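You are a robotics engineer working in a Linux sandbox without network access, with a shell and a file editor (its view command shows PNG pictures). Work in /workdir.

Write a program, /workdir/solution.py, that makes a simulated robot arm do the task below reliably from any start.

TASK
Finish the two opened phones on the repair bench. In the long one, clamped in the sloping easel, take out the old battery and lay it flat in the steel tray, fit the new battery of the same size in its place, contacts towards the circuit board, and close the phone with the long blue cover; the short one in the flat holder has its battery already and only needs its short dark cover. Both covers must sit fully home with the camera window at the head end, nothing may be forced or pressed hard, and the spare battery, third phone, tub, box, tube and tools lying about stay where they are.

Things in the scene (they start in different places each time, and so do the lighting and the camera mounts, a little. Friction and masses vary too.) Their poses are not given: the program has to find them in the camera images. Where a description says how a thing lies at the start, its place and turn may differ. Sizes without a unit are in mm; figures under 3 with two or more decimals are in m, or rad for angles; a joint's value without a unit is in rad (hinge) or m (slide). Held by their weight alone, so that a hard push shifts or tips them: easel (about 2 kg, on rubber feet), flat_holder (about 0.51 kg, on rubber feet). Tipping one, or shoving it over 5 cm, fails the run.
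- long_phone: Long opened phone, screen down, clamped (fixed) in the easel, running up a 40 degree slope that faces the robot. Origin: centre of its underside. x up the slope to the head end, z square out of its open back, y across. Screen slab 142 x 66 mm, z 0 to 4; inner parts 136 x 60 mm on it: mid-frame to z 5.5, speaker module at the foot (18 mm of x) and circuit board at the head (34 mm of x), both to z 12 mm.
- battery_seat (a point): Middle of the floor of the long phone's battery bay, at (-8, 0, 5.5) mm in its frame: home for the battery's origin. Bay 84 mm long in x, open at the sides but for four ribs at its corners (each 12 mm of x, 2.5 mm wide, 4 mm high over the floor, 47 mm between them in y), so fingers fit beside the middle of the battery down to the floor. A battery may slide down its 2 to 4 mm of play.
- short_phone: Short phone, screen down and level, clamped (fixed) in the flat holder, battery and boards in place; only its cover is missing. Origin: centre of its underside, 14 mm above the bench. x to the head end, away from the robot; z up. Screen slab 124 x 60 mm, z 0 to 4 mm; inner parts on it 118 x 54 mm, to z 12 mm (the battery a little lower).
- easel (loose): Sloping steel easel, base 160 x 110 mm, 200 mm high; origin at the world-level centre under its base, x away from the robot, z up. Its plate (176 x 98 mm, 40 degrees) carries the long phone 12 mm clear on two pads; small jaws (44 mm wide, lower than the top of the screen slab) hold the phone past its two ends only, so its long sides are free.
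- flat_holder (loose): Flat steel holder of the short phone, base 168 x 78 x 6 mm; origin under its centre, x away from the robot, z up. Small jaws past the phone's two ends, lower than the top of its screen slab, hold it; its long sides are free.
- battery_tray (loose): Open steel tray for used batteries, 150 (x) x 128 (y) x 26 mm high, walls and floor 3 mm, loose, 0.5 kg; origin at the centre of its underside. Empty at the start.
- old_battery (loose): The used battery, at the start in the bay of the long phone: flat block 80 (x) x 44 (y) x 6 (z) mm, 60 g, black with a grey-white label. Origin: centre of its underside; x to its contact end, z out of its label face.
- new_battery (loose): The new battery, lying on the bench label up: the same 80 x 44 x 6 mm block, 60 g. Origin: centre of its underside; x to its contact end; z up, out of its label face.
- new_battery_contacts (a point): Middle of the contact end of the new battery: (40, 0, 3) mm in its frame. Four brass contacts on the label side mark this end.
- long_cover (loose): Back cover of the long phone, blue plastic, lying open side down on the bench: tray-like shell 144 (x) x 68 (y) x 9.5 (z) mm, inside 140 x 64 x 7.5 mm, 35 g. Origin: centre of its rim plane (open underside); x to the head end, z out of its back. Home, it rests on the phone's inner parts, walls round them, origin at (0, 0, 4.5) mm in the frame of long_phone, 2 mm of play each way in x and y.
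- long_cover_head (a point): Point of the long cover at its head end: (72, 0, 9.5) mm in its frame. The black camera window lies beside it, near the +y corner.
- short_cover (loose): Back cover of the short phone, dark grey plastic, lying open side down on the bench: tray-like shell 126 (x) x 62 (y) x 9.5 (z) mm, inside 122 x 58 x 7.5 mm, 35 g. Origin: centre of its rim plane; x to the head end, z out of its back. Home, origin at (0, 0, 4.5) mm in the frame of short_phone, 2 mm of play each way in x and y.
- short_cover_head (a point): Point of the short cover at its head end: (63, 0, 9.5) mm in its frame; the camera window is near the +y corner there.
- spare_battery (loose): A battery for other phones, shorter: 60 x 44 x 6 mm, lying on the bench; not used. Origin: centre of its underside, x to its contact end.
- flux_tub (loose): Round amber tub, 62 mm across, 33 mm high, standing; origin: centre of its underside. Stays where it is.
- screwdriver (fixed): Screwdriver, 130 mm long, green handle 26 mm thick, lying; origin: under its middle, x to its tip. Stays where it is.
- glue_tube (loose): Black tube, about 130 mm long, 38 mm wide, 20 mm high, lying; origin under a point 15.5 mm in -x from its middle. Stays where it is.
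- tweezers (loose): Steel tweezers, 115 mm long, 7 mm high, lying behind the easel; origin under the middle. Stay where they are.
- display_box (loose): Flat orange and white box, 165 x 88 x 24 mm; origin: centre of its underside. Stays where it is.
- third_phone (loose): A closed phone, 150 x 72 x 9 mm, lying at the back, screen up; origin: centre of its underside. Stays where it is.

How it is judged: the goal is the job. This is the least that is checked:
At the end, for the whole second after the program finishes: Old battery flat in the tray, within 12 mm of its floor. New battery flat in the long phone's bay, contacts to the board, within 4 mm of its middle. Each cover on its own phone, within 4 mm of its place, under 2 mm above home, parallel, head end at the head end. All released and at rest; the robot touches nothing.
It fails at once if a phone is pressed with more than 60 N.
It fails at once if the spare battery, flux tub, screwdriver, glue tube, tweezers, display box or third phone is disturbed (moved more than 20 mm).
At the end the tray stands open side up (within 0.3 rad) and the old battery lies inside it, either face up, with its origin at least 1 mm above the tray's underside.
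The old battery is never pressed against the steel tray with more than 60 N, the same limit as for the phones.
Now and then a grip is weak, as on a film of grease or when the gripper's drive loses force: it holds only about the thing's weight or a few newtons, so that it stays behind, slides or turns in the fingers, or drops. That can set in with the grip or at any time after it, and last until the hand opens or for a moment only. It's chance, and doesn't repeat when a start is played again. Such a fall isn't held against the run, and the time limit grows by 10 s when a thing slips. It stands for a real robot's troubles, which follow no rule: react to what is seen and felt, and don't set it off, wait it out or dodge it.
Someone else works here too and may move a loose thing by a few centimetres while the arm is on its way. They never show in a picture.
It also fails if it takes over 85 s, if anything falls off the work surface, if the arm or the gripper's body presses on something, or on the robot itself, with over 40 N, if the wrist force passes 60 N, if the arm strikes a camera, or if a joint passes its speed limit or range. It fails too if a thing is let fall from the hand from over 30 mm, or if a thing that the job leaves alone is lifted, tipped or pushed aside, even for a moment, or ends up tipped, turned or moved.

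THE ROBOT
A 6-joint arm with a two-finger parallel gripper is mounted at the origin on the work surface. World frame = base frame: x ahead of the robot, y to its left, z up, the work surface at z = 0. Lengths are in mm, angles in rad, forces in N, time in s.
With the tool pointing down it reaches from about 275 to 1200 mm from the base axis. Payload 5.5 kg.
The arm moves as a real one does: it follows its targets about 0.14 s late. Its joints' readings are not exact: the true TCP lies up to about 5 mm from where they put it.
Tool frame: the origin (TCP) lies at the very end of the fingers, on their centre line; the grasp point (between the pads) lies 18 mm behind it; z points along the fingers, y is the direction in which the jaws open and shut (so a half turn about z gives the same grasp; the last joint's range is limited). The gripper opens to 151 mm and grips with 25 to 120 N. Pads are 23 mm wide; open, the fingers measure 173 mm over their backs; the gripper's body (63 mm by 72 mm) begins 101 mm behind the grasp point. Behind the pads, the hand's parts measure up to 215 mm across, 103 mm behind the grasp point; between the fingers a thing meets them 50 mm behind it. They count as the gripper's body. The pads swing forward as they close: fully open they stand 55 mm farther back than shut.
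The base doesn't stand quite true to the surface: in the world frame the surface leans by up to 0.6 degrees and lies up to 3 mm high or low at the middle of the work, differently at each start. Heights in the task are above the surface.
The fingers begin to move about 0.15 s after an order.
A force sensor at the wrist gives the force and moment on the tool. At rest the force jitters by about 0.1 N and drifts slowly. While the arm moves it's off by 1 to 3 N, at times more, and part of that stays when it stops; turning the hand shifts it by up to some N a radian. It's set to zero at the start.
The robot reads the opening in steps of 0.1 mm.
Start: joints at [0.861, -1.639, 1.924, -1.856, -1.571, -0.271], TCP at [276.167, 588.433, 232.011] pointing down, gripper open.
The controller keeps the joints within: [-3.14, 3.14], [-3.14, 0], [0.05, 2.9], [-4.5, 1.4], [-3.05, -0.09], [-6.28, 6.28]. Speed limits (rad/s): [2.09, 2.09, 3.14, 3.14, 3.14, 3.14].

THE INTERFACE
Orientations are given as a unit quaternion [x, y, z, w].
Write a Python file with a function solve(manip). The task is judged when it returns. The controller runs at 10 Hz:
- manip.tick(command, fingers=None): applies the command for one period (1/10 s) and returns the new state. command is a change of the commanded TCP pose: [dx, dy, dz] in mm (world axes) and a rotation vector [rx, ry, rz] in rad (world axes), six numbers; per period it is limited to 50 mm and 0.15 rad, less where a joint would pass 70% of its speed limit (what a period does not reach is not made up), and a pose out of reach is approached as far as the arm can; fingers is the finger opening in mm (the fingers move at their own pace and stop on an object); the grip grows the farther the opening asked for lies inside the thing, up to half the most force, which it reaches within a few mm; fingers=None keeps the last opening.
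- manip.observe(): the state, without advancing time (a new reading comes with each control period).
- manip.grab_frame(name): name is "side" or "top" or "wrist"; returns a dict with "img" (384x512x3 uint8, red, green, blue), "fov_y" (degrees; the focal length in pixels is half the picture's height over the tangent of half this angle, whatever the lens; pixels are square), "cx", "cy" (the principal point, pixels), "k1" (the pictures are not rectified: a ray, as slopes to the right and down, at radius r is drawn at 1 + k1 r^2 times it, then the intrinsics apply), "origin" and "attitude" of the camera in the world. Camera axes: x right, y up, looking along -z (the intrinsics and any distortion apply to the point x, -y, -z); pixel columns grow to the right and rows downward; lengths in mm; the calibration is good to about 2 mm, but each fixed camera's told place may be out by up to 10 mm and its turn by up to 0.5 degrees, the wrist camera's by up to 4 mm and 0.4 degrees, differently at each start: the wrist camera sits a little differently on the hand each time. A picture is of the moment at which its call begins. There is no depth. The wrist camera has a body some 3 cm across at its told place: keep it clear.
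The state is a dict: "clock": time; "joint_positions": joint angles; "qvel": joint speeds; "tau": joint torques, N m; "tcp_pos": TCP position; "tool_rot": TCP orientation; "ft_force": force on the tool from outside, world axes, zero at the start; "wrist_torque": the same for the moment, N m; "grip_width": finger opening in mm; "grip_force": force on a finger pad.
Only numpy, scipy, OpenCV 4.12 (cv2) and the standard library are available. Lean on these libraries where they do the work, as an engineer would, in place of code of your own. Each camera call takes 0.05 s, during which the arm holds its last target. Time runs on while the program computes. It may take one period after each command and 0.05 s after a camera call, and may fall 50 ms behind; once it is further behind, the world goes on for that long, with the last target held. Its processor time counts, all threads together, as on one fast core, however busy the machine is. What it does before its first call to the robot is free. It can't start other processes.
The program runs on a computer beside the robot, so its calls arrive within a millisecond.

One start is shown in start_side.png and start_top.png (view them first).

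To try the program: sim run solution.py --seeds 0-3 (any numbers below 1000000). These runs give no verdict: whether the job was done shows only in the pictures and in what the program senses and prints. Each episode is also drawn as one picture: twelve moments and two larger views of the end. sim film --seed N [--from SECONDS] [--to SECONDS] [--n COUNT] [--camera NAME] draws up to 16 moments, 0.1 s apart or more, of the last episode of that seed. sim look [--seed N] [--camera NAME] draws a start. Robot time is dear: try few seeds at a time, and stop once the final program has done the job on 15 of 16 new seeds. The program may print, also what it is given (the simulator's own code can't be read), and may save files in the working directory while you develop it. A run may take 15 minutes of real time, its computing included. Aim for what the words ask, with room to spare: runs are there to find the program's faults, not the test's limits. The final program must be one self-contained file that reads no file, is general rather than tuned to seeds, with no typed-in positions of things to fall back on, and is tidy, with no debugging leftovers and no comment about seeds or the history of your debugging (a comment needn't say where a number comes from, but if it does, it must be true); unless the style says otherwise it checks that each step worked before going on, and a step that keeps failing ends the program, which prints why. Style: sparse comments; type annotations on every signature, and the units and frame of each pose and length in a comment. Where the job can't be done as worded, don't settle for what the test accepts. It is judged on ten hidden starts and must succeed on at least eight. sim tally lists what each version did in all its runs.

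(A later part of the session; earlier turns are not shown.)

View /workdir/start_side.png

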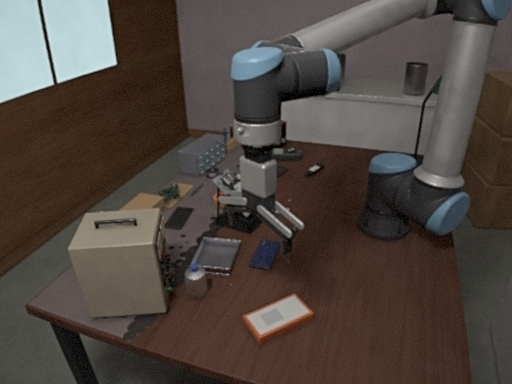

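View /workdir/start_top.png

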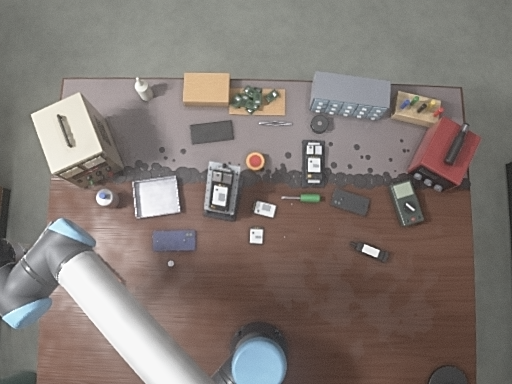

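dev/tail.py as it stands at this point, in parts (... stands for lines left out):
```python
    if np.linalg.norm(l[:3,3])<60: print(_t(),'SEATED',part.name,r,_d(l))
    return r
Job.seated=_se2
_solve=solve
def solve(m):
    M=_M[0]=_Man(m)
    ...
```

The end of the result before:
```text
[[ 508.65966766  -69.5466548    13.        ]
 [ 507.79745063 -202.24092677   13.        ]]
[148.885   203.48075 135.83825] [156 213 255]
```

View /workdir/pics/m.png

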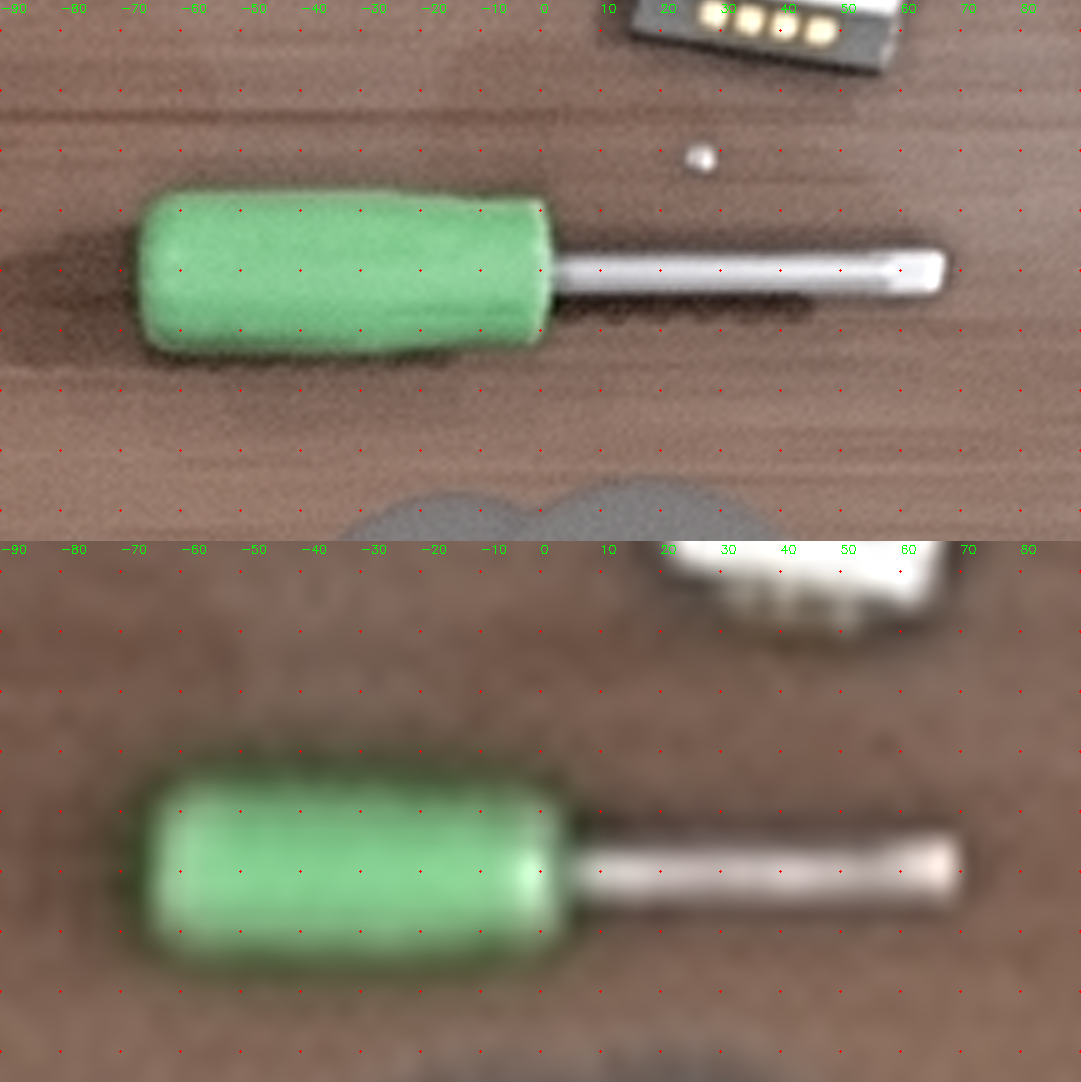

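```bash
cd /workdir; python3 - <<'E'
s=open('solution.py').read()
def rep(a,b):
    global s
    assert s.count(a)==1,(a,s.count(a)); s=s.replace(a,b)
rep("0.045 + 0.3 * target)","0.045 + 0.3 * abs(target))")
rep("TOUCH_STEP = 0.45","TOUCH_STEP = 0.42")
rep('''
BATTERY_SEAT =''','''SCREWDRIVER = Model("screwdriver", np.vstack([box_edges((-65, 1), (-12.7, 12.7), 13, OUTLINE),
                                              box_edges((1, 65), (-3, 3), 13)]),
                    (130, 26, 13), tint=(-0.14, -0.11), enough=0.35)

# Points on the screwdriver's outline, mm, its own frame; a battery fits under the shaft.
SHAFT = box_edges((1, 65), (-3, 3), 0, pitch=2)[:, :3]
HANDLE = box_edges((-65, 1), (-13, 13), 0, pitch=2)[:, :3]

BATTERY_SEAT =''')
rep("(0.5 + pair[1].weakest)","(0.5 + pair[1].weakest)")
i=s.index("# ---------------------------------------------------------------- the job")
s=s[:i]+'''# ---------------------------------------------------------------- the job
TIP_GAP = 0.8  # mm, fingertips above the underside of a gripped part
SQUEEZE = 3.5  # mm by which the opening reads less than a gripped part's width
NUDGES = ((0, 0), (-1.5, 0), (1.5, 0), (0, -1.3), (0, 1.3))  # mm, x and y in the seat's frame


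@dataclass(eq=False)
class Thing:
    name: str
    model: Model
    pose: Pose  # last known
    felt: bool = False  # its height is known by touch
    lost: bool = False  # it has fallen, and `pose` is a mere guess
    view: Optional[View] = None  # the wrist picture that last showed it
    spot: Optional[Pose] = None  # free place on the bench from which it was lifted


def count_inside(points: Array, centre: Array, half: Array) -> int:
    """Number of points within a rectangle, all in the x and y of one frame, mm."""
    return int((np.abs(points[:, :2] - centre) < half).all(1).sum())


def plan_grasp(view: View, part: Thing, screwdriver: Pose, opening: float) -> tuple[float, Array]:
    """Where to grip a part on the bench, and how far to slide it before it is free to rise.

    Returns the grip's x and the slide's x and y, mm, in the part's frame.
    """
    half = np.array(part.model.size[:2]) / 2
    x, y = np.meshgrid(*[np.arange(-120, 121, 3.0)] * 2)
    grid = np.dstack([x, y, 0 * x + 5])
    colour, seen = view.sample(view.project(apply(part.pose, grid)))
    wood = (np.abs(chroma(colour) - (0.11, -0.035)) < (0.08, 0.06)).all(2)
    clutter = grid[seen & ~wood & (np.abs(grid[..., :2]) > half + 3).any(2)]
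    shaft, handle = (apply(between(part.pose, screwdriver), p) for p in (SHAFT, HANDLE))

    def pad_cost(at: Array, outer: float) -> float:
        size = np.array([15, (outer - half[1]) / 2])
        return sum(weight * count_inside(points, at + (0, side * (half[1] + size[1])), size)
                   for side in (-1, 1) for points, weight in ((clutter, 1), (shaft, 30), (handle, 30)))

    grip = min((np.array([x, 0.0]) for x in np.arange(-28, 29, 3.5)),
               key=lambda at: pad_cost(at, opening / 2 + 12) + 0.25 * abs(at[0]))
    slides = []
    for angle in np.arange(16) * np.pi / 8:
        cost = 0.0
        for length in range(0, 90, 3):
            slide = length * np.array([np.cos(angle), np.sin(angle)])
            cost += (3 + pad_cost(grip + slide, half[1] + 10) + count_inside(clutter, slide, half)
                     + 30 * count_inside(handle, slide, half + 2))
            if not count_inside(shaft, slide, half + 4):
                slides.append((cost, slide))
                break
    return float(grip[0]), min(slides, key=lambda pair: pair[0])[1]


class Job:
    def __init__(self, manip: Any) -> None:
        self.arm = Arm(manip)
        self.park = self.arm.tool
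        self.touches = 0  # touches that have gone into the z of arm.mount
        self.centred = False  # whether its y and yaw are known
        self.bench: list[float] = []  # mm, world heights at which the bench was felt
        self.things: list[Thing] = []
        top = View(manip.grab_frame("top"), shift())
        self.long_phone = self.add(top, "long phone", LONG_PHONE)
        self.arm.easel = level(self.long_phone.pose)
        self.short_phone = self.add(top, "short phone", SHORT_PHONE)
        self.tray = self.add(top, "tray", TRAY)
        self.long_cover = self.add(top, "long cover", LONG_COVER)
        self.short_cover = self.add(top, "short cover", SHORT_COVER)
        self.new_battery = self.add(top, "new battery", BATTERY)
        self.screwdriver = Thing("screwdriver", SCREWDRIVER, survey(top, SCREWDRIVER)[0])
        self.old_battery = Thing("old battery", BATTERY, self.long_phone.pose @ BATTERY_SEAT)
        self.things.append(self.old_battery)

    def run(self) -> None:
        # The short cover goes first: its pick, on the open bench, calibrates the wrist camera.
        self.transfer(self.short_cover, self.short_phone, COVER_SEAT)
        self.tray.pose, self.tray.felt = level(self.tray.pose, np.mean(self.bench)), True
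        self.find(self.long_phone)
        self.old_battery.pose = self.long_phone.pose @ BATTERY_SEAT
        self.transfer(self.old_battery, self.tray, TRAY_FLOOR)
        self.transfer(self.new_battery, self.long_phone, BATTERY_SEAT)
        self.transfer(self.long_cover, self.long_phone, COVER_SEAT)

    def transfer(self, part: Thing, base: Thing, seat: Pose) -> None:
        """Bring a part to a seat (in the frame of `base`) and see that it lies there."""
        arm, reason = self.arm, ""
        for _ in range(8):
            try:
                if arm.load is None:
                    view = self.find(part)
                    if self.seated(part, base, seat):
                        return
                    self.pick(part, view)
                self.approach(part, base, seat)
                if base is self.tray:
                    self.lay(part, shift(*(base.pose @ seat)[:3, 3]), 9.0)
                else:
                    self.insert(part, base, seat)
                if self.observe(part, arm.look()) and self.seated(part, base, seat):
                    return
                raise Setback("it is not seen lying in its place")
            except Setback as setback:
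                reason = str(setback)
                print(f"{arm.state['clock']:.1f} s, {part.name}: {reason}")
                if isinstance(setback, Dropped) and distance(arm.tool, part.pose) > 50:
                    part.pose, part.lost = level(arm.tool, 0.0), True
        raise Failure(f"gave up on the {part.name}: {reason}")

    def seated(self, part: Thing, base: Thing, seat: Pose) -> bool:
        local = between(base.pose @ seat, part.pose)
        rise = apply(local, part.model.corners()[::2])[:, 2].max()
        if base is self.tray:
            return bool(np.abs(local[:2, 3]).max() < 55 and rise < 12)
        return bool(np.hypot(*local[:2, 3]) < 4.2 and abs(heading(local)) < 0.1
                    and rise < (2.5 if base.felt else 4.0))

    # ------------------------------------------------------------ finding

    def vacant(self, top: View, model: Model, others: list[Thing]) -> list[Pose]:
        """Poses from the top camera that do not coincide with another thing in its picture."""
        taken = [top.project(thing.pose[:3, 3]) for thing in others]
        return [pose for pose in survey(top, model)
                if all(np.linalg.norm(top.project(pose[:3, 3]) - p) > 15 for p in taken)]

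    def add(self, top: View, name: str, model: Model) -> Thing:
        poses = self.vacant(top, model, self.things)
        if not poses:
            raise Failure(f"the top camera does not show the {name}")
        self.things.append(Thing(name, model, poses[0]))
        return self.things[-1]

    def observe(self, thing: Thing, view: View) -> bool:
        """Update a thing's pose from a wrist picture, if it shows near where it was."""
        model, guess = thing.model, thing.pose
        if model.rest or guess[2, 2] > 0.999:
            guess = level(guess) @ model.lean
        guesses = [guess]
        if thing.lost:  # it may lie on top of something, or on the easel
            guesses.append(shift(z=22) @ guess)
            if distance(guess, self.long_phone.pose) < 260:
                guesses.append(self.long_phone.pose @ shift(z=8))
        spread = FELT if thing.felt else RESTING
        for guess in guesses:
            best = locate(view, model, guess, spread, 140.0 if thing.lost else 70.0)
            if model in PARTS and best.score > 0.3:
                askew = fit([view], model, best.pose, ASKEW, (7, 5, 3, 2, 1.5))
                if askew.score > best.score + 0.08 and tilt_between(askew.pose, best.pose) > 0.06:
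                    best = askew
            twins = [other for other in self.things if other is not thing and other.model is model]
            if best.score >= model.enough and all(distance(t.pose, best.pose) > 30 for t in twins):
                break
        else:
            return False
        if thing.view is not None and np.hypot(*between(thing.pose, best.pose)[:2, 3]) < 2:
            best = fit([thing.view, view], model, best.pose, spread, (2, 1.5))
        thing.pose, thing.view, thing.lost = best.pose, view, False
        if thing is self.long_phone:
            self.arm.easel = level(thing.pose)
        return True

    def look_at(self, pose: Pose, height: float, opening: Optional[float] = None) -> View:
        """Take a picture from `height` mm over a pose, with the fingers out of the way."""
        arm = self.arm
        goal = pose @ shift(-45, 0, height) @ FLIP
        goal[:2, 3] *= max(1.0, 300 / np.hypot(*goal[:2, 3]))
        arm.travel(shift(z=arm.headroom(goal)) @ goal, opening)
        return arm.look()

    def guesses(self, thing: Thing) -> Iterator[tuple[Pose, float]]:
        """Poses and heights (mm) to look from: where it was, then as the top camera suggests."""
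        arm = self.arm
        yield thing.pose, 150.0 if thing.lost else 70.0
        if thing.model in PARTS and thing.pose[2, 2] < 0.9:
            thing.lost = True
            yield level(self.long_phone.pose, 0.0) @ shift(-150), 150.0
        arm.travel(shift(z=max(0.0, self.park[2, 3] - arm.target[2, 3])) @ arm.target)
        arm.travel(self.park)
        arm.settle(5.0)
        top = View(arm.manip.grab_frame("top"), shift())
        for pose in self.vacant(top, thing.model, [t for t in self.things if t is not thing])[:3]:
            yield level(pose, thing.pose[2, 3]) @ thing.model.lean if thing.felt else pose, 130.0

    def find(self, thing: Thing) -> View:
        """Get the whole of a thing into the wrist camera's picture and update its pose."""
        opening = (thing.model if thing.model in PARTS else BATTERY).size[1] + 12
        for thing.pose, height in self.guesses(thing):
            view = self.look_at(thing.pose, height, None if self.arm.load else opening)
            if self.observe(thing, view):
                return view
        raise Failure(f"the {thing.name} cannot be found")

    def check_screwdriver(self, part: Thing, view: View) -> None:
        """Fix the screwdriver's pose with the wrist camera if it lies close to a part."""
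        tool = self.screwdriver
        outline = apply(between(part.pose, tool.pose), np.vstack([SHAFT, HANDLE]))
        near = count_inside(outline, np.zeros(2), np.array(part.model.size[:2]) / 2 + (35, 50))
        if near and tool.view is None and not self.observe(tool, view):
            over = shift(*tool.pose[:3, 3]) @ turn(z=heading(self.arm.target))
            if not self.observe(tool, self.look_at(over, 90.0)):
                raise Setback("the screwdriver next to it is not seen")

    # ------------------------------------------------------------ picking

    def pick(self, part: Thing, view: View) -> None:
        arm, model = self.arm, part.model
        on_bench = part.pose[2, 3] < 10 + np.mean(self.bench or [5.0]) and part.pose[2, 2] > 0.99
        opening = model.size[1] + (10 if model is BATTERY else 12 if self.centred else 18)
        offset, slide = 0.0, np.zeros(2)
        if on_bench:
            self.check_screwdriver(part, view)
            offset, slide = plan_grasp(view, part, self.screwdriver.pose, opening)
        grasp = shift(offset, 0, -swing(opening)) @ FLIP  # TCP in the part's frame, tips at its base

        before = part.pose
        arm.travel(part.pose @ shift(z=34) @ grasp, opening)
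        view = arm.look()
        if not self.observe(part, view):
            raise Setback("it is no longer where it was seen")
        change = between(before, part.pose)
        if np.hypot(*change[:2, 3]) > 5 or abs(heading(change)) > 0.1:
            raise Setback("it has been moved")
        in_bay = (part is self.old_battery and not on_bench and self.observe(self.long_phone, view)
                  and self.seated(part, self.long_phone, BATTERY_SEAT))

        down = -part.pose[:3, 2]
        margin = 8.0 if not self.touches else 4.5 if on_bench or in_bay else 12.0
        arm.move(part.pose @ shift(z=margin) @ grasp)
        contact = arm.touch(down, margin + (max(margin, 5.0) if on_bench or in_bay else 0.5))
        if contact is None:
            contact = part.pose @ grasp
        elif on_bench or in_bay:
            self.learn_height(part, contact @ np.linalg.inv(grasp), in_bay)
        for thing in self.things:
            thing.view = None
        self.close(part, contact, opening, offset)

        if slide.any():
            arm.move(shift(z=1.0) @ arm.target)
            part.pose = part.pose @ shift(*slide)
            arm.move(shift(*part.pose[:3, :2] @ slide) @ arm.target, 6.0)
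            arm.settle(1.5)
        if on_bench:
            part.spot = level(part.pose)
        arm.move(shift(*-25 * down) @ arm.target, 10.0)
        self.check_hold(part, arm.look())

    def learn_height(self, part: Thing, felt: Pose, in_bay: bool) -> None:
        """Use the pose that touch gives a part to correct the camera and the height of its rest."""
        error = between(part.pose, felt)[2, 3]
        if self.touches and abs(error) > 4:
            return
        self.touches += 1
        self.arm.mount = shift(z=-error / self.touches) @ self.arm.mount
        part.pose = felt
        if in_bay:
            self.feel(self.long_phone, BATTERY_SEAT, felt)
        else:
            self.bench.append(felt[2, 3])

    def feel(self, base: Thing, seat: Pose, touched: Pose) -> None:
        """Set the height of a base from the pose at which a part's underside met its seat."""
        base.pose = base.pose @ shift(z=between(base.pose @ seat, touched)[2, 3])
        base.felt = True

    def close(self, part: Thing, contact: Pose, opening: float, offset: float) -> None:
        """Grip from the TCP pose `contact`, backing off by as much as the pads swing forward."""
        arm, width = self.arm, part.model.size[1]
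        arm.step(contact @ shift(z=swing(width) - swing(opening) - TIP_GAP))
        arm.step(arm.target, width + 1)
        arm.step(arm.target)
        arm.step(arm.target @ shift(z=swing(width - SQUEEZE) - swing(width) - 0.3), width - 12)
        reached = arm.set_fingers(width - 12)
        if not -SQUEEZE - 3 < reached - width < 2:
            arm.set_fingers(opening)
            arm.move(arm.target @ shift(z=-30))
            raise Setback(f"the fingers closed to {reached:.1f} mm")
        arm.load, arm.hold = part.model, shift(-offset, 0, TIP_GAP - swing(reached)) @ FLIP

    def check_hold(self, part: Thing, view: View) -> None:
        """Measure how the part sits in the fingers and mask it in the view."""
        arm, model = self.arm, part.model
        guess = arm.tool @ arm.hold
        firm = fit([view], model, guess, GRIPPED, (7, 5, 3, 2, 1.5))
        seen = between(guess, firm.pose)
        if not self.centred and firm.score >= model.enough:
            # The fingers centre and align the part, so what is left is the camera's error.
            centring = turn(z=heading(seen)) @ shift(y=seen[1, 3])
            view.camera = arm.tool @ centring @ between(arm.tool, view.camera)
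            arm.mount, self.centred = centring @ arm.mount, True
            return self.check_hold(part, view)

        # Between the pads the part can only slide in x and z and turn about y.
        slipped = fit([view], model, guess @ shift(seen[0, 3], 0, seen[2, 3]), SLIPPED)
        for pitches in ((-0.3, 0.0, 0.3), (-0.6, 0.6), (-0.9, 0.9)):
            if max(firm.score, slipped.score) < model.enough + 0.08:
                slipped = best_of(slipped, *(
                    fit([view], model, guess @ shift(x) @ turn(y=pitch), SLIPPED, (9, 5, 3, 1.5))
                    for x in (-18, 0, 18) for pitch in pitches))
        if max(firm.score, slipped.score) < model.enough - 0.1:
            raise Setback("it is not seen in the fingers")
        if slipped.score > firm.score + (0.08 if tilt_between(slipped.pose, guess) > 0.05 else 0.15):
            arm.hold = between(arm.tool, slipped.pose)
        else:
            arm.hold = arm.hold @ level(seen, seen[2, 3] if abs(seen[2, 3]) > 3.5 else 0.0)
        view.hide(apply(arm.tool @ arm.hold, model.corners()))

    # ------------------------------------------------------------ placing

    def tool_for(self, pose: Pose) -> Pose:
        """TCP pose that puts the load at a pose."""
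        return pose @ np.linalg.inv(self.arm.hold)

    def approach(self, part: Thing, base: Thing, seat: Pose) -> None:
        """Stop short of the seat, where one picture shows both the load and the base."""
        arm = self.arm
        aside = 0.0 if base.felt else 45.0  # mm, a second viewpoint gives the depth
        for _ in range(5):
            before, hold = base.pose, arm.hold
            if base is self.tray:
                arm.travel(shift(*base.pose[:3, 3] + (-70, 0, 80)) @ FLIP)
            else:
                self.insist_on_hold(part)
                back = 30 if part.model is BATTERY else 60  # mm, seat's frame
                arm.travel(self.tool_for(base.pose @ seat @ shift(-back, aside, 32 + aside / 4)))
            view = arm.look()
            self.check_hold(part, view)
            if not self.observe(base, view):
                self.find(base)
            elif not aside and distance(before, base.pose) < 30 and tilt_between(hold, arm.hold) < 0.05:
                return
            aside = 0.0
        raise Setback(f"it could not be lined up with the {base.name}")

    def insist_on_hold(self, part: Thing) -> None:
        """Lay the part back on the bench if it sits too badly in the fingers to be fitted."""
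        hold = self.arm.hold
        if tilt_between(hold, FLIP) > 0.15 or abs(hold[0, 3]) > (16 if part.model is BATTERY else 35):
            self.lay(part, part.spot, 5.0)
            raise Setback("it sat badly in the fingers and was laid down")

    def lay(self, part: Thing, spot: Pose, margin: float) -> None:
        """Lay the load on a level spot whose height is known to `margin` mm."""
        arm = self.arm
        pitch = np.clip(twist(FLIP, arm.hold)[4], -0.4, 0.4)
        tool = spot @ FLIP @ turn(y=-pitch) @ shift(*-arm.hold[:3, 3])
        points = np.vstack([apply(arm.hold, part.model.corners()),
                            *hand_hulls(arm.state["grip_width"])])
        tool = shift(z=spot[2, 3] - apply(tool, points)[:, 2].min()) @ tool
        arm.travel(shift(z=42) @ tool)
        arm.move(shift(z=margin) @ tool)
        contact = arm.touch(np.array([0.0, 0.0, -1.0]), 2 * margin + 2)
        self.release(part, contact, shift(*(arm.tool @ arm.hold)[:2, 3], spot[2, 3]) @ turn(z=heading(spot)))

    def insert(self, part: Thing, base: Thing, seat: Pose) -> None:
        """Lower the load squarely into its seat; let go only once it has gone all the way in."""
        arm, model = self.arm, part.model
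        self.insist_on_hold(part)
        home, down = base.pose @ seat, -base.pose[:3, 2]
        tips = apply(np.linalg.inv(arm.hold), hand_hulls(arm.state["grip_width"])[1])
        proud = max(0.0, -tips[:, 2].min()) if model is BATTERY else 0.0  # mm, tips below the load
        entry, sunk = (8.5, proud + 2.5) if model is BATTERY else (10.5, 4.2)  # mm over the seat
        arm.move(self.tool_for(home @ shift(z=entry + 4)), 25.0)
        for nudge in NUDGES:
            arm.move(self.tool_for(home @ shift(*nudge, entry)))
            self.expect_hold(part, down)
            contact = arm.touch(down, entry + (2.5 if base.felt else 5))
            if contact is None:
                self.check_hold(part, arm.look())
            reached = (arm.tool if contact is None else contact) @ arm.hold
            rise = between(home, reached)[2, 3]
            if rise < sunk:
                if contact is not None and not base.felt and abs(rise) < 3:
                    self.feel(base, seat, reached)
                return self.release(part, contact, base.pose @ seat)
            arm.move(shift(*(rise - entry - 1) * down) @ self.tool_for(reached))
        arm.move(shift(*-15 * down) @ arm.target)
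        raise Setback(f"it stops {rise:.1f} mm above its seat")

    def expect_hold(self, part: Thing, down: Array) -> None:
        """Back away against the world direction `down` if the load has shifted in the fingers."""
        arm = self.arm
        hold = arm.hold
        self.check_hold(part, arm.look())
        if abs(arm.hold[0, 3] - hold[0, 3]) > 1.3 or tilt_between(hold, arm.hold) > 0.05:
            arm.move(shift(*-15 * down) @ arm.target)
            raise Setback("it has shifted in the fingers")
        arm.hold = hold

    def release(self, part: Thing, contact: Optional[Pose], pose: Pose) -> None:
        """Let go of a part, expected to come to rest at `pose`, and draw back to see it."""
        arm = self.arm
        if contact is not None:
            arm.step(shift(*0.3 * pose[:3, 2]) @ contact)
        part.pose, arm.load = pose, None
        arm.set_fingers(part.model.size[1] + (10 if part.model is BATTERY else 14))
        arm.follow([arm.target, shift(*15 * pose[:3, 2]) @ arm.target,
                    shift(*pose[:3, :3] @ (-10, 0, 42)) @ arm.target], 12.0)


def solve(manip: Any) -> None:
    try:
        Job(manip).run()
        print("done: battery changed and both phones closed")
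    except Failure as reason:
        print(f"stopped: {reason}")
    except Setback as reason:
        print(f"stopped on the way to the long phone: {reason}")
'''
rep("\n# Points on the screwdriver's","PARTS = (BATTERY, LONG_COVER, SHORT_COVER)\n\n# Points on the screwdriver's")
open('solution.py','w').write(s)
t=open('dev/tail.py').read()
t=t.replace("_solve=solve","""_pg=plan_grasp
def plan_grasp(*a):
    r=_pg(*a);print('  grasp',r);return r
_solve=solve""")
open('dev/tail.py','w').write(t)
E
bash dev/go.sh 2-4
```

```text
seed 2: ran (56.72 s, 3.62 s of it while the program computed)
  peaks (forces smoothed over 0.04 s; joint_speed as a share of its limit): {'wrist_N': 26.74, 'joint_speed': 0.47}; upsets: ['battery_tray was moved 19 mm at 3.5 s']
  printed:
    data/run_5fc57e.pkl
    4.04 #1 obs short cover True [0.25, 0.86, 0.36, 0.87] [473.3, 253.9, -2.0][-0.869, 0.001, -0.0] d [ -7.4 -12.9  -2. ]
      grasp (0.0, array([0., 0.]))
    5.11 #2 obs short cover True [0.83, 0.85, 0.8] [473.4, 254.1, -0.5][-0.868, 0.002, 0.004] d [-0.1  0.2  1.5]
    8.32 touch 9.46 of 16.0 F [-3.1 -0.5  6.5]
    9.72 #3 hold [0.89, 0.89] [-0.2, -0.0, 4.9][0.0, 0.0, -0.0] 59.2 64
    9.72 #3 hold [0.89, 0.89] [-0.2, -0.0, 4.9][0.0, 0.0, -0.0] 59.2 64
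    12.05 #4 hold [0.75, 0.74] [-0.2, 0.4, 4.9][-0.006, 0.0, -0.0] 59.2 64
    12.05 #4 obs short phone True [0.22, 0.93, 0.17] [582.9, -363.4, 8.4][-0.15, -0.0, 0.0] d [-15.5  -5.5  -5.7]
    12.96 #5 hold [0.73, 0.73] [-0.1, 0.3, 4.9][-0.004, 0.0, -0.0] 59.2 64
    12.96 #5 obs short phone True [0.95, 0.9] [583.2, -363.3, 8.7][-0.151, 0.001, 0.001] d [0.2 0.1 0.4]
    13.88 #6 hold [0.6, 0.76] [-1.2, 0.3, 2.8][-0.003, 0.047, 0.0] 59.2 64
    16.73 touch 10.62 of 15.5 F [-1.   0.6  5.7]
    18.03 #7 obs short cover True [0.73, 0.73] [583.6, -363.5, 10.2][-0.153, -0.004, 0.001] d [ 0.5 -0.1 -2.9]
    18.03 SEATED short cover True [0.5, -0.1, -2.9][-0.002, -0.005, 0.0]
    19.86 #8 obs long phone True [0.27, 0.96, 0.12] [582.6, 42.4, 130.3][-0.167, -0.693, 0.003] d [-14.   -6.2   4.3]
    20.61 #9 obs old battery True [0.96, 0.96] [571.3, 44.0, 128.7][-0.169, -0.694, 0.005] d [-1.9 -0.3  0.6]
    21.36 #10 obs old battery True [0.95, 0.95, 0.92] [571.1, 44.2, 128.9][-0.168, -0.696, 0.005] d [0.  0.2 0.3]
    21.36 #10 obs long phone True [0.93, 0.93] [582.7, 42.4, 130.1][-0.167, -0.689, 0.004] d [-0.   0.  -0.1]
    21.36 SEATED old battery True [-1.8, -0.1, 0.9][-0.001, -0.007, 0.0]
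    23.58 touch 5.29 of 9.5 F [-5.8  0.8  4.8]
    24.98 #11 hold [0.94, 0.94] [-0.3, -0.0, 1.8][-0.0, 0.0, -0.0] 40.1 62
    26.33 #12 hold [0.94, 0.95] [-0.5, -0.0, 1.8][0.0, 0.0, -0.0] 40.1 62
    26.33 #12 obs tray True [0.61] [609.4, 326.4, -2.1][-1.191, 0.0, 0.001] d [-0.8 -2.  -0.1]
    29.48 touch 7.76 of 20.0 F [-1.1 -0.1  4.5]
    30.78 #13 obs old battery True [0.94, 0.98] [609.2, 326.5, 0.3][0.001, 0.003, 0.001] d [-0.4  0.1 -0.6]
    30.78 SEATED old battery True [-0.1, -0.1, -0.6][1.192, 0.004, 0.0]
    32.23 #14 obs new battery True [0.56, 0.98, 0.2, 0.98] [419.5, 120.2, -2.9][0.458, 0.0, 0.0] d [-14.9   0.9  -2.9]
      grasp (0.0, array([0., 0.]))
    33.13 #15 obs new battery True [0.96, 0.96, 0.91] [419.4, 120.4, -2.5][0.459, -0.0, 0.001] d [-0.   0.2  0.3]
    35.08 touch 4.27 of 9.5 F [-10.3  -0.5  21.4]
    36.48 #16 hold [0.95, 0.95] [-0.6, 0.0, 1.8][-0.002, 0.0, -0.0] 40.1 62
    38.03 #17 hold [0.92, 0.92] [-0.6, -0.0, 1.8][-0.001, 0.0, -0.0] 40.1 62
    38.03 #17 obs long phone True [0.96] [583.3, 42.2, 130.1][-0.167, -0.693, 0.004] d [ 0.5 -0.1 -0.5]
    38.83 #18 hold [0.94, 0.93] [-0.6, -0.0, 1.8][-0.001, 0.0, -0.0] 40.1 62
    41.08 touch 7.8 of 11.0 F [-10.7   1.7   9.2]
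    42.38 #19 obs new battery True [0.95, 0.96] [572.4, 44.1, 127.3][-0.17, -0.695, 0.005] d [-2.3  0.1 -0.7]
    42.38 SEATED new battery True [-2.3, 0.1, -0.7][-0.002, -0.002, 0.0]
    44.13 #20 obs long cover True [0.28, 0.88, 0.42, 0.89] [392.0, -294.8, -7.5][-1.483, 0.004, 0.0] d [ -2.  -12.3  -7.5]
      grasp (0.0, array([0., 0.]))
    45.27 #21 obs long cover True [0.88, 0.89, 0.86] [392.3, -294.6, -7.2][-1.482, 0.004, 0.001] d [-0.2  0.3  0.3]
    46.98 touch 3.03 of 9.5 F [-5.7  6.7 17.8]
    48.38 #22 hold [0.94, 0.94] [-0.3, -0.0, 6.2][0.001, 0.0, -0.0] 65.4 65
    50.33 #23 hold [0.84, 0.84] [-0.2, 0.0, 6.2][0.0, 0.0, -0.0] 65.4 65
    50.33 #23 obs long phone True [0.95] [583.2, 42.1, 130.1][-0.168, -0.695, 0.004] d [-0.1 -0.1 -0.1]
    51.23 #24 hold [0.89, 0.88] [-0.2, 0.1, 6.2][-0.002, 0.0, -0.0] 65.4 65
    53.98 touch 9.83 of 13.0 F [-11.4   1.5  10.5]
    55.28 #25 obs long cover True [0.88, 0.88] [579.3, 42.9, 130.9][-0.169, -0.696, 0.005] d [-2.5  0.1 -1.3]
    55.28 SEATED long cover True [-2.5, 0.1, -1.3][-0.001, -0.001, -0.001]
    done: battery changed and both phones closed
seed 3: ran (63.26 s, 4.21 s of it while the program computed)
  peaks (forces smoothed over 0.04 s; joint_speed as a share of its limit): {'wrist_N': 24.9, 'joint_speed': 0.6}; upsets: ['battery_tray was moved 25 mm at 2.8 s']
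  printed:
    data/run_901929.pkl
    4.85 #1 obs short cover True [0.36, 0.83, 0.32, 0.84] [369.8, -279.7, -5.3][0.531, -0.002, -0.0] d [ 1.7  7.3 -5.3]
      grasp (0.0, array([0., 0.]))
    5.97 #2 obs short cover True [0.85, 0.79, 0.83] [369.4, -279.6, -3.6][0.527, -0.003, -0.001] d [-0.3  0.3  1.7]
    9.69 touch 11.43 of 16.0 F [-4.9  6.9 20.4]
    11.09 #3 hold [0.82, 0.83] [-0.4, -0.0, 4.9][0.0, 0.0, -0.0] 59.2 64
    11.09 #3 hold [0.82, 0.83] [-0.4, -0.0, 4.9][0.0, 0.0, -0.0] 59.2 64
    12.42 #4 hold [0.83, 0.83] [-0.3, 0.0, 4.9][0.0, 0.0, -0.0] 59.2 64
    12.42 #4 obs short phone True [0.58, 0.94, 0.12] [544.5, -344.8, 8.8][-0.003, 0.0, 0.0] d [-3.   6.6 -5.2]
    13.22 #5 hold [0.72, 0.71] [-0.2, -0.0, 4.9][0.004, 0.0, -0.0] 59.2 64
    13.22 #5 obs short phone True [0.93, 0.91] [544.6, -344.9, 8.8][-0.005, 0.001, 0.001] d [ 0.1 -0.1 -0.1]
    14.15 #6 hold [0.77, 0.77] [-0.2, 0.1, 4.9][-0.001, 0.0, -0.0] 59.2 64
    16.9 touch 10.35 of 15.5 F [-0.6  0.2  3.8]
    18.2 #7 obs short cover True [0.71, 0.73, 0.27, 0.76] [544.5, -344.7, 9.7][-0.01, -0.005, 0.001] d [-0.1  0.2 -3.7]
    18.2 SEATED short cover True [-0.1, 0.2, -3.7][-0.005, -0.006, -0.0]
    20.05 #8 obs long phone True [0.96] [680.7, 29.3, 131.8][0.014, -0.699, 0.004] d [-3.6  5.3 -2.4]
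    20.6 #9 obs old battery True [0.97, 0.97] [669.6, 28.8, 129.2][0.016, -0.699, 0.003] d [-2.2 -0.3 -0.4]
    21.35 #10 obs old battery True [0.95, 0.96, 0.95] [669.1, 28.8, 129.7][0.017, -0.699, 0.003] d [0.  0.  0.7]
    21.35 #10 obs long phone True [0.94, 0.93] [680.4, 29.2, 132.0][0.014, -0.7, 0.006] d [-0.1 -0.1  0.3]
    21.35 SEATED old battery True [-2.1, -0.2, 0.0][0.002, 0.001, -0.001]
    23.38 touch 4.48 of 9.5 F [-2.1  0.2  2. ]
    24.4 s, old battery: it slipped out of the fingers
    25.07 #11 obs old battery True [0.95, 0.95] [670.3, 28.6, 129.1][0.016, -0.7, 0.004] d [ 0.5 -0.2 -1.2]
    25.82 #12 obs old battery True [0.95, 0.95, 0.94] [669.7, 28.7, 129.8][0.017, -0.702, 0.004] d [-0.   0.1  0.9]
    25.82 #12 obs long phone True [0.92] [680.9, 29.1, 131.9][0.015, -0.698, 0.004] d [ 0.3 -0.1 -0.4]
    25.82 SEATED old battery True [-2.0, -0.2, 0.1][0.001, -0.004, 0.001]
    27.93 touch 4.83 of 9.5 F [-10.3  -0.1   8.5]
    29.32 #13 hold [0.91, 0.91] [-0.2, -0.1, 1.8][-0.0, 0.0, -0.0] 40.1 62
    30.88 #14 hold [0.9, 0.91] [-0.4, -0.1, 1.8][-0.002, 0.0, -0.0] 40.1 62
    30.88 #14 obs tray True [0.23, 0.99, 0.32] [508.5, 374.0, -6.8][-0.486, 0.003, 0.003] d [-23.8  32.    0.3]
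    31.71 #15 hold [0.89, 0.91] [-0.4, -0.1, 1.8][-0.002, 0.0, -0.0] 40.1 62
    31.71 #15 obs tray True [0.95, 0.94] [508.4, 374.0, -6.7][-0.486, 0.004, 0.012] d [-0.  -0.1  0.1]
    34.53 touch 6.02 of 20.0 F [-1.2 -0.3  6.2]
    35.83 #16 obs old battery True [0.91, 0.94] [508.0, 374.2, -3.8][-0.002, 0.003, 0.0] d [-0.7  0.1 -0.1]
    35.83 SEATED old battery True [-0.5, 0.0, -0.1][0.484, 0.005, -0.012]
    37.58 #17 obs new battery True [0.32, 0.92, 0.17, 0.92] [482.5, -67.5, -6.2][-0.016, 0.0, 0.0] d [-1.5  6.9 -6.2]
    37.58 #17 obs screwdriver True [0.47, 0.49, 0.39] [510.7, -136.8, -5.3][1.557, 0.0, 0.0] d [ 6.6  2.9 -5.3]
      grasp (0.0, array([-1.80000000e+01,  2.20436424e-15]))
    38.76 #18 obs new battery True [0.93, 0.94, 0.9] [482.4, -67.4, -5.5][-0.016, 0.001, 0.002] d [-0.1  0.1  0.7]
    40.66 touch 4.06 of 9.5 F [-0.6  0.1  2.8]
    42.86 #19 hold [0.93, 0.93] [-0.6, -0.1, 1.8][0.0, 0.0, -0.0] 40.1 62
    44.31 #20 hold [0.9, 0.89] [-0.3, -0.1, 1.8][0.002, 0.0, -0.0] 40.1 62
    44.31 #20 obs long phone True [0.94] [681.8, 29.1, 131.7][0.014, -0.698, 0.005] d [ 0.6 -0.1 -0.5]
    45.11 #21 hold [0.92, 0.92] [-0.4, -0.1, 1.8][0.001, 0.0, -0.0] 40.1 62
    47.36 touch 7.72 of 11.0 F [-13.2  -0.2  11.7]
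    48.66 #22 obs new battery True [0.95, 0.95] [671.4, 29.3, 128.1][0.015, -0.698, 0.004] d [-2.3  0.4 -1.6]
    48.66 SEATED new battery True [-2.3, 0.4, -1.6][0.001, -0.0, 0.0]
    50.61 #23 obs long cover True [0.89, 0.89] [501.4, 148.7, -5.1][1.682, -0.001, -0.0] d [ 5.6 -1.  -5.1]
      grasp (0.0, array([0., 0.]))
    51.52 #24 obs long cover True [0.82, 0.83, 0.79] [501.2, 148.5, -4.5][1.682, -0.004, 0.002] d [-0.2  0.3  0.6]
    53.57 touch 4.36 of 9.5 F [-5.8 -0.1 11. ]
    54.97 #25 hold [0.89, 0.89] [-0.6, 0.3, 6.2][-0.007, 0.0, -0.0] 65.4 65
    57.17 #26 hold [0.85, 0.84] [-0.2, -0.1, 6.2][0.002, 0.0, -0.0] 65.4 65
    57.17 #26 obs long phone True [0.93] [682.0, 28.9, 131.8][0.013, -0.699, 0.004] d [ 0.2 -0.2 -0.1]
    58.08 #27 hold [0.83, 0.81] [-0.2, 0.1, 6.2][-0.004, 0.0, -0.0] 65.4 65
    60.53 touch 9.06 of 13.0 F [-6.8 -0.2  6. ]
    61.83 #28 obs long cover True [0.81, 0.83] [677.7, 28.9, 132.9][0.015, -0.702, 0.002] d [-2.6  0.1 -0.8]
    61.83 SEATED long cover True [-2.6, 0.1, -0.8][0.002, -0.003, 0.0]
    done: battery changed and both phones closed
seed 4: ran (95.02 s, 2.92 s of it while the program computed)
  peaks (forces smoothed over 0.04 s; joint_speed as a share of its limit): {'wrist_N': 31.73, 'joint_speed': 0.59}
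  printed:
    data/run_5cbc54.pkl
    4.49 #1 obs short cover True [0.85, 0.86] [412.7, -304.6, -0.9][-1.755, 0.003, 0.0] d [ 2.   9.9 -0.9]
      grasp (0.0, array([0., 0.]))
    5.31 #2 obs short cover True [0.81, 0.79, 0.71] [412.6, -304.4, -0.3][-1.757, 0.002, 0.0] d [-0.1 -0.1  0.6]
    7.72 touch 6.14 of 16.0 F [-0.8  1.6  5.5]
    9.12 #3 hold [0.89, 0.88] [-0.3, 0.0, 4.9][-0.0, 0.0, -0.0] 59.2 64
    9.12 #3 hold [0.89, 0.88] [-0.3, 0.0, 4.9][-0.0, 0.0, -0.0] 59.2 64
    11.75 #4 hold [0.72, 0.72] [0.2, 0.2, 4.9][0.0, 0.0, -0.0] 59.2 64
    11.75 #4 obs short phone True [0.39, 0.95, 0.34] [510.6, 389.8, 13.6][-0.01, 0.001, 0.001] d [ 5.9 -0.8 -0.4]
    12.67 #5 hold [0.77, 0.77] [0.1, 0.3, 4.9][-0.001, 0.0, -0.0] 59.2 64
    12.67 #5 obs short phone True [0.95, 0.94] [510.6, 389.9, 13.7][-0.012, 0.002, 0.001] d [0.  0.  0.1]
    13.59 #6 hold [0.78, 0.8] [0.2, 0.0, 4.9][0.003, 0.0, -0.0] 59.2 64
    16.24 touch 9.85 of 15.5 F [-1.  -0.2  4.2]
    17.54 #7 obs short cover True [0.8, 0.8] [510.8, 390.1, 16.9][-0.01, -0.002, 0.0] d [ 0.1  0.2 -1.9]
    17.54 SEATED short cover True [0.1, 0.2, -1.9][0.002, -0.004, -0.001]
    19.05 #8 obs long phone True [0.94] [691.9, 99.4, 134.0][-0.153, -0.692, -0.006] d [ 4.9  0.8 -6.7]
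    19.5 #9 obs old battery True [0.97, 0.97] [681.0, 101.0, 131.5][-0.153, -0.692, -0.006] d [-2.1 -0.1 -0.4]
    20.25 #10 obs old battery True [0.96, 0.96, 0.95] [680.9, 100.9, 131.6][-0.154, -0.691, -0.004] d [ 0.  -0.1  0.2]
    20.25 #10 obs long phone True [0.93, 0.92] [691.9, 99.3, 134.0][-0.153, -0.685, -0.007] d [ 0.1 -0.1 -0.1]
    20.25 SEATED old battery True [-2.1, -0.1, -0.2][-0.001, -0.006, 0.002]
    22.38 touch 4.82 of 9.5 F [-8.1  1.   6.6]
    23.77 #11 hold [0.92, 0.93] [0.1, -0.0, 1.8][0.003, 0.0, -0.0] 40.2 62
    25.52 #12 hold [0.93, 0.95] [-0.0, -0.0, 1.8][0.004, 0.0, -0.0] 40.2 62
    25.52 #12 obs tray True [0.79] [550.1, -315.6, 2.2][-0.026, -0.002, -0.003] d [ 0.8 -2.2  0.7]
    29.73 touch 11.84 of 20.0 F [-4.1  5.1 33.2]
    31.02 #13 obs old battery True [0.92, 0.96] [550.1, -315.9, 2.7][0.006, 0.004, 0.0] d [-0.8  0.3 -2.5]
    31.02 SEATED old battery True [-0.0, -0.3, -2.5][0.032, 0.005, 0.004]
    33.48 #14 obs new battery True [0.52, 0.96, 0.35, 0.96] [538.6, -51.9, -1.9][2.482, -0.0, -0.0] d [-8.9 -3.5 -1.9]
    33.48 #14 obs screwdriver True [0.3, 0.5, 0.4] [512.3, -139.6, 0.1][1.569, 0.001, 0.0] d [-6.2 -9.   0.1]
      grasp (24.5, array([0., 0.]))
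    34.62 #15 obs new battery True [0.95, 0.95, 0.95] [538.4, -51.9, -0.6][2.481, 0.003, 0.0] d [0.1 0.1 1.2]
    36.37 touch 3.53 of 9.5 F [-4.8  2.3 11.9]
    37.77 #16 hold [0.96, 0.96] [-24.4, 0.2, 1.8][0.004, 0.0, -0.0] 40.1 62
    40.02 touch 4.44 of 12.0 F [-1.2  0.4  5.2]
    41.0 s, new battery: it sat badly in the fingers and was laid down
    41.72 #17 obs new battery True [0.96, 0.96] [538.7, -51.8, -1.0][2.481, 0.0, -0.0] d [ 0.2 -0.2 -1.3]
      grasp (24.5, array([0., 0.]))
    42.47 #18 obs new battery True [0.95, 0.95, 0.95] [538.6, -51.7, -0.2][2.48, 0.001, 0.0] d [0.1 0.  0.8]
    44.32 touch 3.99 of 9.5 F [-4.2  1.9  9.8]
    45.72 #19 hold [0.96, 0.96] [-24.3, 0.1, 1.8][0.004, 0.0, -0.0] 40.1 62
    48.47 touch 6.31 of 12.0 F [-0.1  0.7  6.8]
    49.5 s, new battery: it sat badly in the fingers and was laid down
    50.17 #20 obs new battery True [0.95, 0.95] [539.2, -51.6, -0.9][2.485, 0.0, -0.0] d [ 0.2 -0.4 -1.2]
      grasp (24.5, array([0., 0.]))
    50.92 #21 obs new battery True [0.94, 0.95, 0.95] [539.2, -51.6, -0.1][2.484, 0.002, 0.0] d [0.  0.  0.8]
    52.77 touch 4.07 of 9.5 F [-1.7  0.6  5.4]
    54.17 #22 hold [0.96, 0.96] [-24.3, 0.2, 1.8][0.003, 0.0, -0.0] 40.1 62
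    56.42 touch 4.42 of 12.0 F [-1.2  0.3  5.4]
    57.4 s, new battery: it sat badly in the fingers and was laid down
    58.12 #23 obs new battery True [0.97, 0.97] [539.5, -51.5, -1.3][2.485, -0.0, -0.0] d [-0.1 -0.3 -1.7]
      grasp (24.5, array([0., 0.]))
    58.87 #24 obs new battery True [0.94, 0.95, 0.94] [539.4, -51.5, 0.1][2.484, 0.002, 0.0] d [0.1 0.  1.4]
    60.92 touch 4.36 of 9.5 F [-7.   3.4 16.5]
    61.9 s, new battery: it slipped out of the fingers
    62.72 #25 obs new battery True [0.97, 0.97] [539.6, -51.4, -1.3][2.488, 0.0, -0.0] d [-0.2 -0.2 -1.5]
      grasp (24.5, array([0., 0.]))
    63.47 #26 obs new battery True [0.94, 0.95, 0.95] [539.5, -51.4, 0.1][2.487, 0.002, 0.0] d [0.1 0.  1.4]
    65.52 touch 4.35 of 9.5 F [-7.5  3.6 16.9]
    66.92 #27 hold [0.97, 0.97] [-24.1, 0.2, 1.8][0.002, 0.0, -0.0] 40.2 62
    69.17 touch 4.41 of 12.0 F [-0.8  0.5  6.2]
    70.2 s, new battery: it sat badly in the fingers and was laid down
    70.87 #28 obs new battery True [0.97, 0.97] [540.1, -51.4, -1.1][2.487, 0.0, -0.0] d [-0.3 -0.3 -1.4]
      grasp (24.5, array([0., 0.]))
    71.62 #29 obs new battery True [0.95, 0.95, 0.95] [540.0, -51.3, 0.0][2.486, 0.001, 0.0] d [0.1 0.  1.1]
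    74.77 touch 4.29 of 9.5 F [-8.3  4.5 20.3]
    76.27 #30 hold [0.96, 0.96] [-23.9, 0.2, 1.8][0.003, 0.0, -0.0] 40.1 62
    78.62 touch 4.3 of 12.0 F [-1.   0.5  5.7]
    79.6 s, new battery: it sat badly in the fingers and was laid down
    80.22 #31 obs new battery True [0.96, 0.96] [540.9, -51.6, -0.7][2.485, 0.0, -0.0] d [-0.3 -0.3 -0.9]
      grasp (24.5, array([0., 0.]))
    81.22 #32 obs new battery True [0.95, 0.95, 0.95] [540.8, -51.6, 0.2][2.485, -0.0, 0.0] d [0.  0.1 0.9]
    83.37 touch 0.17 of 9.5 F [-1.2  0.6  3.3]
    84.6 s, new battery: the fingers closed to 32.1 mm
    86.37 #33 obs new battery True [0.96, 0.96] [546.4, -47.1, -0.7][2.424, 0.0, -0.0] d [-1.7 -7.  -0.9]
      grasp (21.0, array([0., 0.]))
    87.12 #34 obs new battery True [0.95, 0.95, 0.95] [546.3, -47.2, -0.1][2.423, 0.002, 0.0] d [0.  0.1 0.6]
    89.07 touch 4.25 of 9.5 F [-8.   3.6 18.6]
    90.47 #35 hold [0.96, 0.96] [-20.5, 0.3, 1.8][0.001, 0.0, -0.0] 40.2 62
    92.72 touch 4.43 of 12.0 F [-0.9  0.3  5.9]
    93.7 s, new battery: it sat badly in the fingers and was laid down
    stopped: gave up on the new battery: it sat badly in the fingers and was laid down
seed 2 drawn, picture: /workdir/pics/film_16_2.png
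seed 3 drawn, picture: /workdir/pics/film_16_3.png
seed 4 drawn, picture: /workdir/pics/film_16_4.png
3 run
```

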